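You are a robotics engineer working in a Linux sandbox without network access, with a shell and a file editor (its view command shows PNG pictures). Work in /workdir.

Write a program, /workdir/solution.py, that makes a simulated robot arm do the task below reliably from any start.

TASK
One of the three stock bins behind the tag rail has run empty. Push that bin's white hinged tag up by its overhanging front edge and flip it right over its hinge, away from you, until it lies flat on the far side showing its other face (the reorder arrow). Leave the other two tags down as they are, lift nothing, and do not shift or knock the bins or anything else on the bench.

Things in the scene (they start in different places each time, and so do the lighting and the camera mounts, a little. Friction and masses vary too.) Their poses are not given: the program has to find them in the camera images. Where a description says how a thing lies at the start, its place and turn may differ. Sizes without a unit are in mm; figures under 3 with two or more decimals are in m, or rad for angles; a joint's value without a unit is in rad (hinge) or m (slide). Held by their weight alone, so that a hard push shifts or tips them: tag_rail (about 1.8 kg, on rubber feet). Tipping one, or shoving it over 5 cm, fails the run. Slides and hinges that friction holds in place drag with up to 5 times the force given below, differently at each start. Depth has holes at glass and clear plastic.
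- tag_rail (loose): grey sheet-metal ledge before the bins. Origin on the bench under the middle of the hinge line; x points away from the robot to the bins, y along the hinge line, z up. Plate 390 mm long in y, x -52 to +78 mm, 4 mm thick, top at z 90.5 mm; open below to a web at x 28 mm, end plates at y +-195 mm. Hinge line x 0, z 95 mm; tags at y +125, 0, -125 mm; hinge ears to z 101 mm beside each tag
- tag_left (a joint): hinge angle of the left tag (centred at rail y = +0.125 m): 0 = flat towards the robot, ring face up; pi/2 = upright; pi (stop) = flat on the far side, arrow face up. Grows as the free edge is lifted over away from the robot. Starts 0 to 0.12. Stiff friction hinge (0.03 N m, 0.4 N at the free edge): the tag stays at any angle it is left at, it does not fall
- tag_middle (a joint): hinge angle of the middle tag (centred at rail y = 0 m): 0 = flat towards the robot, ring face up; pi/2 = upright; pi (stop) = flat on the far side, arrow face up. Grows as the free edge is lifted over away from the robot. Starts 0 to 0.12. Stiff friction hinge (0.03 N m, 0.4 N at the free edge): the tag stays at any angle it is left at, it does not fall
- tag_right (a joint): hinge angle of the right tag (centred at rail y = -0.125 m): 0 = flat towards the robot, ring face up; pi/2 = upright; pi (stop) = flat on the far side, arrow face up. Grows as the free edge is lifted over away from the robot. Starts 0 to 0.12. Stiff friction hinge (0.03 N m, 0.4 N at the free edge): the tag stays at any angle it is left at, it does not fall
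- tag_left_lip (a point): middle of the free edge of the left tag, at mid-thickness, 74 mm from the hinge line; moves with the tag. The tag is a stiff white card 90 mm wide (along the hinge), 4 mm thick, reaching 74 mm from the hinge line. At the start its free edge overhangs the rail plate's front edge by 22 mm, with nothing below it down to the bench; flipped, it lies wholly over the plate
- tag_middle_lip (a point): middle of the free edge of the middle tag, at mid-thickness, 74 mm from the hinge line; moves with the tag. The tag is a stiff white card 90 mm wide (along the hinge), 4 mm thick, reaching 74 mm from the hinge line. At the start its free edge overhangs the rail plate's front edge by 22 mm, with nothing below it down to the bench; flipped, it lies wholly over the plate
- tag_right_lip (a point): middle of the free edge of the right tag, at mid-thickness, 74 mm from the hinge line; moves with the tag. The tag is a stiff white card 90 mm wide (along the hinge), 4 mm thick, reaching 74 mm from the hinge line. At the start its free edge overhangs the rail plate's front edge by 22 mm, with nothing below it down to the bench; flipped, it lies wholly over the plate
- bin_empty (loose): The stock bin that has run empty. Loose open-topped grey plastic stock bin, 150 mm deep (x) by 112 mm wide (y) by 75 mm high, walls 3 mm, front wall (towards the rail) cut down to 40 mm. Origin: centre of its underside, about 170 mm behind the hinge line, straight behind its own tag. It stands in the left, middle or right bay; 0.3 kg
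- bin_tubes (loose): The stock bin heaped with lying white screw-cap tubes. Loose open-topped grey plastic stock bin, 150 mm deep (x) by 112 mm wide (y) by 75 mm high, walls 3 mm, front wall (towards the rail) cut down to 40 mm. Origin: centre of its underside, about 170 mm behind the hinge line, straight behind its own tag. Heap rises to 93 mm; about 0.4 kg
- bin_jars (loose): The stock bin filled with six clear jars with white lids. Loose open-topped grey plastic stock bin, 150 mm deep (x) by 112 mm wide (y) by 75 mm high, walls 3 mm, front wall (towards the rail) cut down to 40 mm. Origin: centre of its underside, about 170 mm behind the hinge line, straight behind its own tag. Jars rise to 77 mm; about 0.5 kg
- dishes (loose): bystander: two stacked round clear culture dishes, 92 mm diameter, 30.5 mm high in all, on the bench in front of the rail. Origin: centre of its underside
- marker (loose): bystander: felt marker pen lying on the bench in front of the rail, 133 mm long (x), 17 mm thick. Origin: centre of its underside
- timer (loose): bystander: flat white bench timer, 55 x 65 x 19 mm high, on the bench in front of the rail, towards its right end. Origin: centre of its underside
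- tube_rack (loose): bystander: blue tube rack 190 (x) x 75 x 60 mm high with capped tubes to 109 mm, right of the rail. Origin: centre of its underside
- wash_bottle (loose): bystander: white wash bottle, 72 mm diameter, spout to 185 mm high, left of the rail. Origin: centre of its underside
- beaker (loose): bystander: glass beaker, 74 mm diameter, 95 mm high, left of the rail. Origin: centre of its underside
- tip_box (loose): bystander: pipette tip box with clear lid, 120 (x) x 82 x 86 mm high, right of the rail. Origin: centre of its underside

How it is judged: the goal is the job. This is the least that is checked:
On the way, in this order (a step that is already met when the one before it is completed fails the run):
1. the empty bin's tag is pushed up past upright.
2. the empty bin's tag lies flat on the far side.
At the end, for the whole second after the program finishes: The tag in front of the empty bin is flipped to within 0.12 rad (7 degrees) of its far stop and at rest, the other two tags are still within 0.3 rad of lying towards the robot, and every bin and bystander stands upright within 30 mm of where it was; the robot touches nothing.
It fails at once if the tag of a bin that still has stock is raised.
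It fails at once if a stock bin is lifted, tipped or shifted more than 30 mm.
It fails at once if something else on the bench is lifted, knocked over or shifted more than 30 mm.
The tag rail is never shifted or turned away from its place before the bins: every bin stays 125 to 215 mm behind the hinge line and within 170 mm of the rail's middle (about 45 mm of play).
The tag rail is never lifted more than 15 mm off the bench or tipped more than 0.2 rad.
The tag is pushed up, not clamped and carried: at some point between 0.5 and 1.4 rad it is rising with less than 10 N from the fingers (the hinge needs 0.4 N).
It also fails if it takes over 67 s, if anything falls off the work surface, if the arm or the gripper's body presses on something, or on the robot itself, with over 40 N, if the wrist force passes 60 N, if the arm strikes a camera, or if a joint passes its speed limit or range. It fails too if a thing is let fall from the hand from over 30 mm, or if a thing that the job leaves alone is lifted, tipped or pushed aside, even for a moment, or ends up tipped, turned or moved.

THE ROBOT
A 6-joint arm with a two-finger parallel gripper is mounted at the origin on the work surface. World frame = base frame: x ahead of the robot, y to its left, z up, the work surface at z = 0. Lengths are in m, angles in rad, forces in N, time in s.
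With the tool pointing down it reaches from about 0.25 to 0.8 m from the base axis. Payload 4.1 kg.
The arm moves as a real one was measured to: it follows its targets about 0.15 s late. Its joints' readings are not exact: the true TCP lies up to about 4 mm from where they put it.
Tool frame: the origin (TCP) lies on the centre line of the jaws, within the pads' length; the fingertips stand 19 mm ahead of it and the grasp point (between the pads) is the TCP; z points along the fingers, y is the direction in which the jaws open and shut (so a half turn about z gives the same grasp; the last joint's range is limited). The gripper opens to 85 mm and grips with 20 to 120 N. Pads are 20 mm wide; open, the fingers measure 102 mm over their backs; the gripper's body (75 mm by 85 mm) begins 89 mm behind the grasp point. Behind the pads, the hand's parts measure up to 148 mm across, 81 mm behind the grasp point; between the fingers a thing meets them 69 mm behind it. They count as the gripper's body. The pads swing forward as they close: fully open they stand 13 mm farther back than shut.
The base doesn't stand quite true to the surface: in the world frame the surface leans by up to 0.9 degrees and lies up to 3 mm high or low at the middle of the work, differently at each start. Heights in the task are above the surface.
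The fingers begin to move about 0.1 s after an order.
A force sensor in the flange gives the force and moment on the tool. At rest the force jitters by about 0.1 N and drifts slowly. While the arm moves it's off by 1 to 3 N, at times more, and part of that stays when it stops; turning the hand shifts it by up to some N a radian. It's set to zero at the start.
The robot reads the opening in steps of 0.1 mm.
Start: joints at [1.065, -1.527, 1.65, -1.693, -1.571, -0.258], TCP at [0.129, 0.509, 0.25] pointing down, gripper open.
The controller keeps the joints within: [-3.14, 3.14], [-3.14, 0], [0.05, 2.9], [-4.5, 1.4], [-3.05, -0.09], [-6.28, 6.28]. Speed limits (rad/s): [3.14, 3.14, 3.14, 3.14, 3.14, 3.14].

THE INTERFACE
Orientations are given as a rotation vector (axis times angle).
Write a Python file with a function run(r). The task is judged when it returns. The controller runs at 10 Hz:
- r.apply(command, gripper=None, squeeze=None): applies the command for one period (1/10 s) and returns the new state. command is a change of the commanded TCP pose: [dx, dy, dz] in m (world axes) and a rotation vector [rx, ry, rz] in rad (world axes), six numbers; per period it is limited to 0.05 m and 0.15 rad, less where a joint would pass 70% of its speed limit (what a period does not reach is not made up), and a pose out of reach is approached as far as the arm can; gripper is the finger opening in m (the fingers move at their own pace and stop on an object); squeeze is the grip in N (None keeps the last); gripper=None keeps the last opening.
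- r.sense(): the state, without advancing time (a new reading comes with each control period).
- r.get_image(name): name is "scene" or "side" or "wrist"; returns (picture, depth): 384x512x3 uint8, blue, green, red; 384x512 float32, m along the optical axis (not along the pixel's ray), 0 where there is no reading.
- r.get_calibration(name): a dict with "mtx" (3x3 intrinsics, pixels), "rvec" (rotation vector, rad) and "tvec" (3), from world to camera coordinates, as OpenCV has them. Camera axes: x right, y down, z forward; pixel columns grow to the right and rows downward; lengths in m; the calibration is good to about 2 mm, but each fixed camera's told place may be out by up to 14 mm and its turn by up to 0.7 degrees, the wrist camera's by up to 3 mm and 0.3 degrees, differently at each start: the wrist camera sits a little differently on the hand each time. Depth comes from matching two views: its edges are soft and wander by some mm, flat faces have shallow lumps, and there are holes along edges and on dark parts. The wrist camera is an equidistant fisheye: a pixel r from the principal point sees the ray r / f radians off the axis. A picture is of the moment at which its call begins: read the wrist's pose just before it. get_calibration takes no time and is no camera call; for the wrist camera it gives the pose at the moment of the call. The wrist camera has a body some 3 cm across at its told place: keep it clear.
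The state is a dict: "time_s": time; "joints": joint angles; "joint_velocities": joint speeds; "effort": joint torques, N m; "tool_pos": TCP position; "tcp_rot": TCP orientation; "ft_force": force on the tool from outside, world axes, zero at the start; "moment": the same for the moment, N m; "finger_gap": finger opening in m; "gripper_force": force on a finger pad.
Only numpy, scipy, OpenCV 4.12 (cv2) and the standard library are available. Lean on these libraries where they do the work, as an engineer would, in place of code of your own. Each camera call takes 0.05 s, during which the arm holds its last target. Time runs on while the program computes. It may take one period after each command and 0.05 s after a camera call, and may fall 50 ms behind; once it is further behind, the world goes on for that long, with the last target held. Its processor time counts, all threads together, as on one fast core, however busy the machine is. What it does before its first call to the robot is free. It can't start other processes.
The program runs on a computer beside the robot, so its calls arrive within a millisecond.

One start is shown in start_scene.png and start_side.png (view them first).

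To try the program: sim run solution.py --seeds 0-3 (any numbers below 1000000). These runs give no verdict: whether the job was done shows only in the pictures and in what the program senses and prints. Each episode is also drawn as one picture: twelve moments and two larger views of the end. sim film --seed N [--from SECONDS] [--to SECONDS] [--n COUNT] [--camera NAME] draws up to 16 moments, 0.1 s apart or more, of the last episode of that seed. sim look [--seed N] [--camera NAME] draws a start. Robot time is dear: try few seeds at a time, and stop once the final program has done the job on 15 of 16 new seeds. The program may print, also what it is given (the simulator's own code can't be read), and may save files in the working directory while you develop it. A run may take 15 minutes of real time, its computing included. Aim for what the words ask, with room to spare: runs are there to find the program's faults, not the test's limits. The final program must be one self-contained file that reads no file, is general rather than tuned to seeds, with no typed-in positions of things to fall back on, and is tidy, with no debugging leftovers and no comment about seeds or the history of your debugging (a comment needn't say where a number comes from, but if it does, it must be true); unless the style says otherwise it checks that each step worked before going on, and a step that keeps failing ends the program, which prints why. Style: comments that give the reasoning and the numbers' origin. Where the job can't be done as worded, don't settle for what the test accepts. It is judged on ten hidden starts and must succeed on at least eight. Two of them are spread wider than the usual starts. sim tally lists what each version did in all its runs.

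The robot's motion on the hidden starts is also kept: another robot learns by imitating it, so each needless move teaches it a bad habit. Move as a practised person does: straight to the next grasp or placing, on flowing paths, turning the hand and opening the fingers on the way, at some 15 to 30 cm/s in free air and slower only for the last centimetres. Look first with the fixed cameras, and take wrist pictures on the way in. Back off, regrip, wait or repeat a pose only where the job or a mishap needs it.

View /workdir/start_scene.png

View /workdir/start_side.png

```bash
cd /workdir; ls -la; sim --help; sim run --help; sim look --help; sim film --help; python3 -c "import numpy,scipy,cv2;print(cv2.__version__)"; nproc
```

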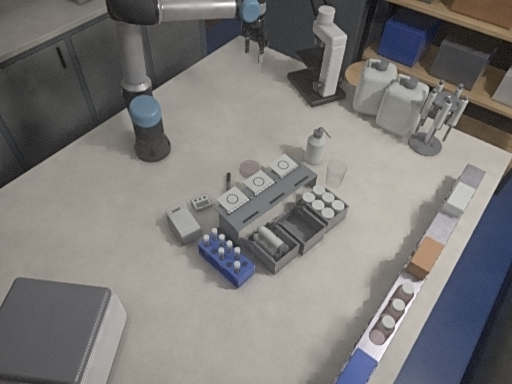

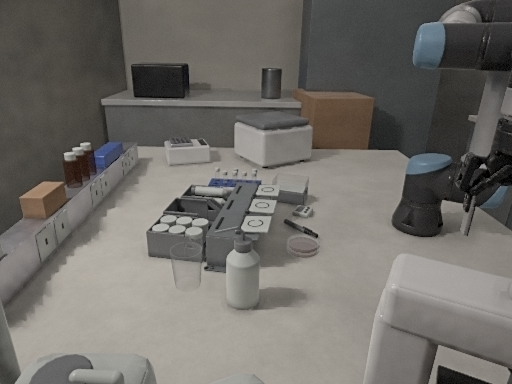

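```text
total 528
drwxr-xr-x  3 agent agent   4096 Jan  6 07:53 .
drwxr-xr-x 23 root  root    4096 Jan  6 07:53 ..
drwxr-xr-x  2 agent agent   4096 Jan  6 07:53 pics
-rw-r--r--  1 agent agent 275821 Jan  1  1970 start_scene.png
-rw-r--r--  1 agent agent 247642 Jan  1  1970 start_side.png
usage: sim [-h] {run,look,film,tally} ...

positional arguments:
  {run,look,film,tally}

options:
  -h, --help            show this help message and exit
usage: sim run [-h] [--seeds SEEDS] [--film] program

positional arguments:
  program

options:
  -h, --help     show this help message and exit
  --seeds SEEDS
  --film
usage: sim look [-h] [--seed SEED] [--camera CAMERA]

options:
  -h, --help       show this help message and exit
  --seed SEED
  --camera CAMERA
usage: sim film [-h] [--seed SEED] [--from START] [--to STOP] [--n N]
                [--camera CAMERA]

options:
  -h, --help       show this help message and exit
  --seed SEED
  --from START
  --to STOP
  --n N
  --camera CAMERA
4.12.0
4
```

```bash
cd /workdir; mkdir -p data; cat > cap.py <<'E'
import numpy as np, pickle, time, glob
def run(r):
    d={'s':r.sense()}
    for n in ('scene','side','wrist'):
        d[n]=(r.get_image(n), r.get_calibration(n))
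    k=len(glob.glob('data/c*.pkl'))
    pickle.dump(d,open('data/c%s.pkl'%str(time.time_ns())[6:],'wb'))
    print(d['s']); 
    for n in ('scene','side','wrist'): print(d[n][1])
E
sim run cap.py --seeds 0-5; ls data pics
```

```text
seed 0: ran (1.45 s)
  peaks (forces smoothed over 0.04 s; joint_speed as a share of its limit): {'wrist_N': 0.03, 'joint_speed': 0.0}
  printed:
    {'time_s': 0.0, 'joints': array([ 1.064892, -1.527096,  1.649604, -1.6932  , -1.5708  , -0.258108]), 'joint_velocities': array([ 3.27690877e-04, -2.49750575e-04, -8.92326287e-04,  5.25336119e-05,
           -6.69832115e-04, -2.05421443e-04]), 'effort': array([ 2.48590261e-02, -2.52757813e+01, -2.29138434e+01, -2.52575347e+00,
           -1.15798178e-02,  1.10688408e-02]), 'tool_pos': array([0.12876784, 0.50895077, 0.25015472]), 'tcp_rot': array([ 2.47890677e+00,  1.92985675e+00, -1.48455597e-04]), 'ft_force': array([0., 0., 0.]), 'moment': array([-5.63190715e-05, -7.92427328e-04,  4.79347532e-04]), 'gripper_force': 0.0, 'finger_gap': 0.085371}
    {'mtx': array([[406.59445142,   0.        , 245.54577065],
           [  0.        , 406.59445142, 194.79244312],
           [  0.        ,   0.        ,   1.        ]]), 'rvec': array([ 2.36101901,  0.73335922, -0.2557411 ]), 'tvec': array([-0.42699492, -0.16266758,  1.70967609])}
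    {'mtx': array([[369.92614411,   0.        , 251.66917233],
           [  0.        , 369.92614411, 191.70161028],
           [  0.        ,   0.        ,   1.        ]]), 'rvec': array([-0.00453686,  2.60312607, -1.70863179]), 'tvec': array([0.53148457, 0.08819781, 1.17909542])}
    {'mtx': array([[348.32530516,   0.        , 264.12514104],
           [  0.        , 348.32530516, 193.58257429],
           [  0.        ,   0.        ,   1.        ]]), 'rvec': array([-2.8423307 ,  0.35394608,  0.05021574]), 'tvec': array([0.01743208, 0.4682191 , 0.57136602])}
seed 1: ran (1.45 s)
  peaks (forces smoothed over 0.04 s; joint_speed as a share of its limit): {'wrist_N': 0.02, 'joint_speed': 0.0}
  printed:
    {'time_s': 0.0, 'joints': array([ 1.064904, -1.527096,  1.649604, -1.6932  , -1.5708  , -0.258096]), 'joint_velocities': array([-0.000275  ,  0.00014715, -0.00087741,  0.00024157,  0.0010254 ,
            0.0007456 ]), 'effort': array([-3.54777823e-01, -2.47430223e+01, -2.29577093e+01, -2.54504657e+00,
            8.08607915e-03,  2.56228435e-02]), 'tool_pos': array([0.12876173, 0.50895232, 0.25015472]), 'tcp_rot': array([ 2.47890677e+00,  1.92985675e+00, -1.48454761e-04]), 'ft_force': array([0., 0., 0.]), 'moment': array([0.00918468, 0.00612277, 0.00346089]), 'gripper_force': 0.0, 'finger_gap': 0.085371}
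    {'mtx': array([[406.59445142,   0.        , 245.54577065],
           [  0.        , 406.59445142, 194.79244312],
           [  0.        ,   0.        ,   1.        ]]), 'rvec': array([ 2.34255444,  0.71707539, -0.26789325]), 'tvec': array([-0.43907027, -0.16403791,  1.68858283])}
    {'mtx': array([[369.92614411,   0.        , 251.66917233],
           [  0.        , 369.92614411, 191.70161028],
           [  0.        ,   0.        ,   1.        ]]), 'rvec': array([ 0.05282423,  2.60830867, -1.72130264]), 'tvec': array([0.52791761, 0.06884616, 1.2022863 ])}
    {'mtx': array([[348.32530516,   0.        , 264.12514104],
           [  0.        , 348.32530516, 193.58257429],
           [  0.        ,   0.        ,   1.        ]]), 'rvec': array([-2.84233047,  0.35394592,  0.05021595]), 'tvec': array([0.01743031, 0.4682174 , 0.57137132])}
seed 2: ran (1.45 s)
  peaks (forces smoothed over 0.04 s; joint_speed as a share of its limit): {'wrist_N': 0.02, 'joint_speed': 0.0}
  printed:
    {'time_s': 0.0, 'joints': array([ 1.064904, -1.527096,  1.649604, -1.6932  , -1.5708  , -0.258096]), 'joint_velocities': array([-0.00072122, -0.00027169,  0.00050883,  0.00057732,  0.00021586,
           -0.00076693]), 'effort': array([ 1.13606343e-01, -2.54670288e+01, -2.28997487e+01, -2.52053575e+00,
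           -6.68277250e-03, -1.97191544e-02]), 'tool_pos': array([0.12876173, 0.50895232, 0.25015472]), 'tcp_rot': array([ 2.47890677e+00,  1.92985675e+00, -1.48454761e-04]), 'ft_force': array([0., 0., 0.]), 'moment': array([-0.000141  ,  0.00133433,  0.00100621]), 'gripper_force': 0.0, 'finger_gap': 0.085371}
    {'mtx': array([[406.59445142,   0.        , 245.54577065],
           [  0.        , 406.59445142, 194.79244312],
           [  0.        ,   0.        ,   1.        ]]), 'rvec': array([ 2.36751159,  0.7306132 , -0.26443754]), 'tvec': array([-0.43424035, -0.18222774,  1.69133016])}
    {'mtx': array([[369.92614411,   0.        , 251.66917233],
           [  0.        , 369.92614411, 191.70161028],
           [  0.        ,   0.        ,   1.        ]]), 'rvec': array([-0.00647037, -2.64650668,  1.69158092]), 'tvec': array([0.55327587, 0.07362246, 1.20458987])}
    {'mtx': array([[348.32530516,   0.        , 264.12514104],
           [  0.        , 348.32530516, 193.58257429],
           [  0.        ,   0.        ,   1.        ]]), 'rvec': array([-2.84233068,  0.35394587,  0.05021586]), 'tvec': array([0.01742585, 0.4682098 , 0.57137698])}
seed 3: ran (1.45 s)
  peaks (forces smoothed over 0.04 s; joint_speed as a share of its limit): {'wrist_N': 0.04, 'joint_speed': 0.0}
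  printed:
    {'time_s': 0.0, 'joints': array([ 1.064904, -1.527096,  1.649604, -1.6932  , -1.5708  , -0.258096]), 'joint_velocities': array([-5.48967452e-04,  5.11977164e-04,  2.68085004e-05,  7.54019873e-04,
           -5.11822318e-04, -6.13291284e-04]), 'effort': array([ 4.43816316e-01, -2.55291797e+01, -2.29031654e+01, -2.48879190e+00,
            2.95173051e-02, -3.95591446e-03]), 'tool_pos': array([0.12876173, 0.50895232, 0.25015472]), 'tcp_rot': array([ 2.47890677e+00,  1.92985675e+00, -1.48454761e-04]), 'ft_force': array([0., 0., 0.]), 'moment': array([-0.00723059,  0.00113251,  0.00551206]), 'gripper_force': 0.0, 'finger_gap': 0.085371}
    {'mtx': array([[406.59445142,   0.        , 245.54577065],
           [  0.        , 406.59445142, 194.79244312],
           [  0.        ,   0.        ,   1.        ]]), 'rvec': array([ 2.37561908,  0.75332143, -0.24594195]), 'tvec': array([-0.42502387, -0.20928664,  1.69315559])}
    {'mtx': array([[369.92614411,   0.        , 251.66917233],
           [  0.        , 369.92614411, 191.70161028],
           [  0.        ,   0.        ,   1.        ]]), 'rvec': array([ 0.03045518,  2.5903196 , -1.77192848]), 'tvec': array([0.51502544, 0.09926188, 1.2002643 ])}
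    {'mtx': array([[348.32530516,   0.        , 264.12514104],
           [  0.        , 348.32530516, 193.58257429],
           [  0.        ,   0.        ,   1.        ]]), 'rvec': array([-2.84233058,  0.35394541,  0.05021586]), 'tvec': array([0.01743006, 0.46821557, 0.57136846])}
seed 4: ran (1.45 s)
  peaks (forces smoothed over 0.04 s; joint_speed as a share of its limit): {'wrist_N': 0.02, 'joint_speed': 0.0}
  printed:
    {'time_s': 0.0, 'joints': array([ 1.064904, -1.527096,  1.649604, -1.6932  , -1.5708  , -0.258096]), 'joint_velocities': array([-2.43704863e-05,  3.81046038e-04, -3.69181350e-04, -4.59410686e-04,
           -3.59131658e-04,  2.30982129e-04]), 'effort': array([-2.60501658e-01, -2.47955161e+01, -2.29792702e+01, -2.53851507e+00,
           -3.75428119e-02, -1.50314676e-02]), 'tool_pos': array([0.12876173, 0.50895232, 0.25015472]), 'tcp_rot': array([ 2.47890677e+00,  1.92985675e+00, -1.48454761e-04]), 'ft_force': array([0., 0., 0.]), 'moment': array([ 0.00128265, -0.00239898,  0.01122607]), 'gripper_force': 0.0, 'finger_gap': 0.085371}
    {'mtx': array([[406.59445142,   0.        , 245.54577065],
           [  0.        , 406.59445142, 194.79244312],
           [  0.        ,   0.        ,   1.        ]]), 'rvec': array([ 2.35364895,  0.74551907, -0.29767208]), 'tvec': array([-0.41265077, -0.14251788,  1.70843184])}
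    {'mtx': array([[369.92614411,   0.        , 251.66917233],
           [  0.        , 369.92614411, 191.70161028],
           [  0.        ,   0.        ,   1.        ]]), 'rvec': array([ 0.05348291,  2.59291755, -1.69094383]), 'tvec': array([0.51115062, 0.09063243, 1.19670989])}
    {'mtx': array([[348.32530516,   0.        , 264.12514104],
           [  0.        , 348.32530516, 193.58257429],
           [  0.        ,   0.        ,   1.        ]]), 'rvec': array([-2.84233061,  0.35394555,  0.05021583]), 'tvec': array([0.01743092, 0.46821969, 0.57137206])}
seed 5: ran (1.45 s)
  peaks (forces smoothed over 0.04 s; joint_speed as a share of its limit): {'wrist_N': 0.05, 'joint_speed': 0.0}
  printed:
    {'time_s': 0.0, 'joints': array([ 1.064904, -1.527096,  1.649604, -1.6932  , -1.5708  , -0.258108]), 'joint_velocities': array([ 0.00027221,  0.0010397 , -0.00014904, -0.00097691,  0.00040325,
           -0.00041257]), 'effort': array([ 3.12774514e-02, -2.55682228e+01, -2.29311287e+01, -2.49602101e+00,
           -4.48238554e-02,  1.28114917e-02]), 'tool_pos': array([0.12876173, 0.50895232, 0.25015472]), 'tcp_rot': array([ 2.47889519e+00,  1.92987162e+00, -1.48455179e-04]), 'ft_force': array([0., 0., 0.]), 'moment': array([-0.01080386, -0.00379984, -0.00092172]), 'gripper_force': 0.0, 'finger_gap': 0.085371}
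    {'mtx': array([[406.59445142,   0.        , 245.54577065],
           [  0.        , 406.59445142, 194.79244312],
           [  0.        ,   0.        ,   1.        ]]), 'rvec': array([ 2.35189119,  0.74440598, -0.24787402]), 'tvec': array([-0.431716  , -0.18864596,  1.70014766])}
    {'mtx': array([[369.92614411,   0.        , 251.66917233],
           [  0.        , 369.92614411, 191.70161028],
           [  0.        ,   0.        ,   1.        ]]), 'rvec': array([-0.05249781, -2.61826471,  1.72024667]), 'tvec': array([0.52623201, 0.08402843, 1.18998627])}
    {'mtx': array([[348.32530516,   0.        , 264.12514104],
           [  0.        , 348.32530516, 193.58257429],
           [  0.        ,   0.        ,   1.        ]]), 'rvec': array([-2.84233078,  0.35394585,  0.05021586]), 'tvec': array([0.01742696, 0.46821048, 0.57137333])}
6 run
data:
c2064632500336.pkl
c2064828595803.pkl
c2065302462988.pkl
c2065357966418.pkl
c2070800920712.pkl
c2070839674217.pkl

pics:
```

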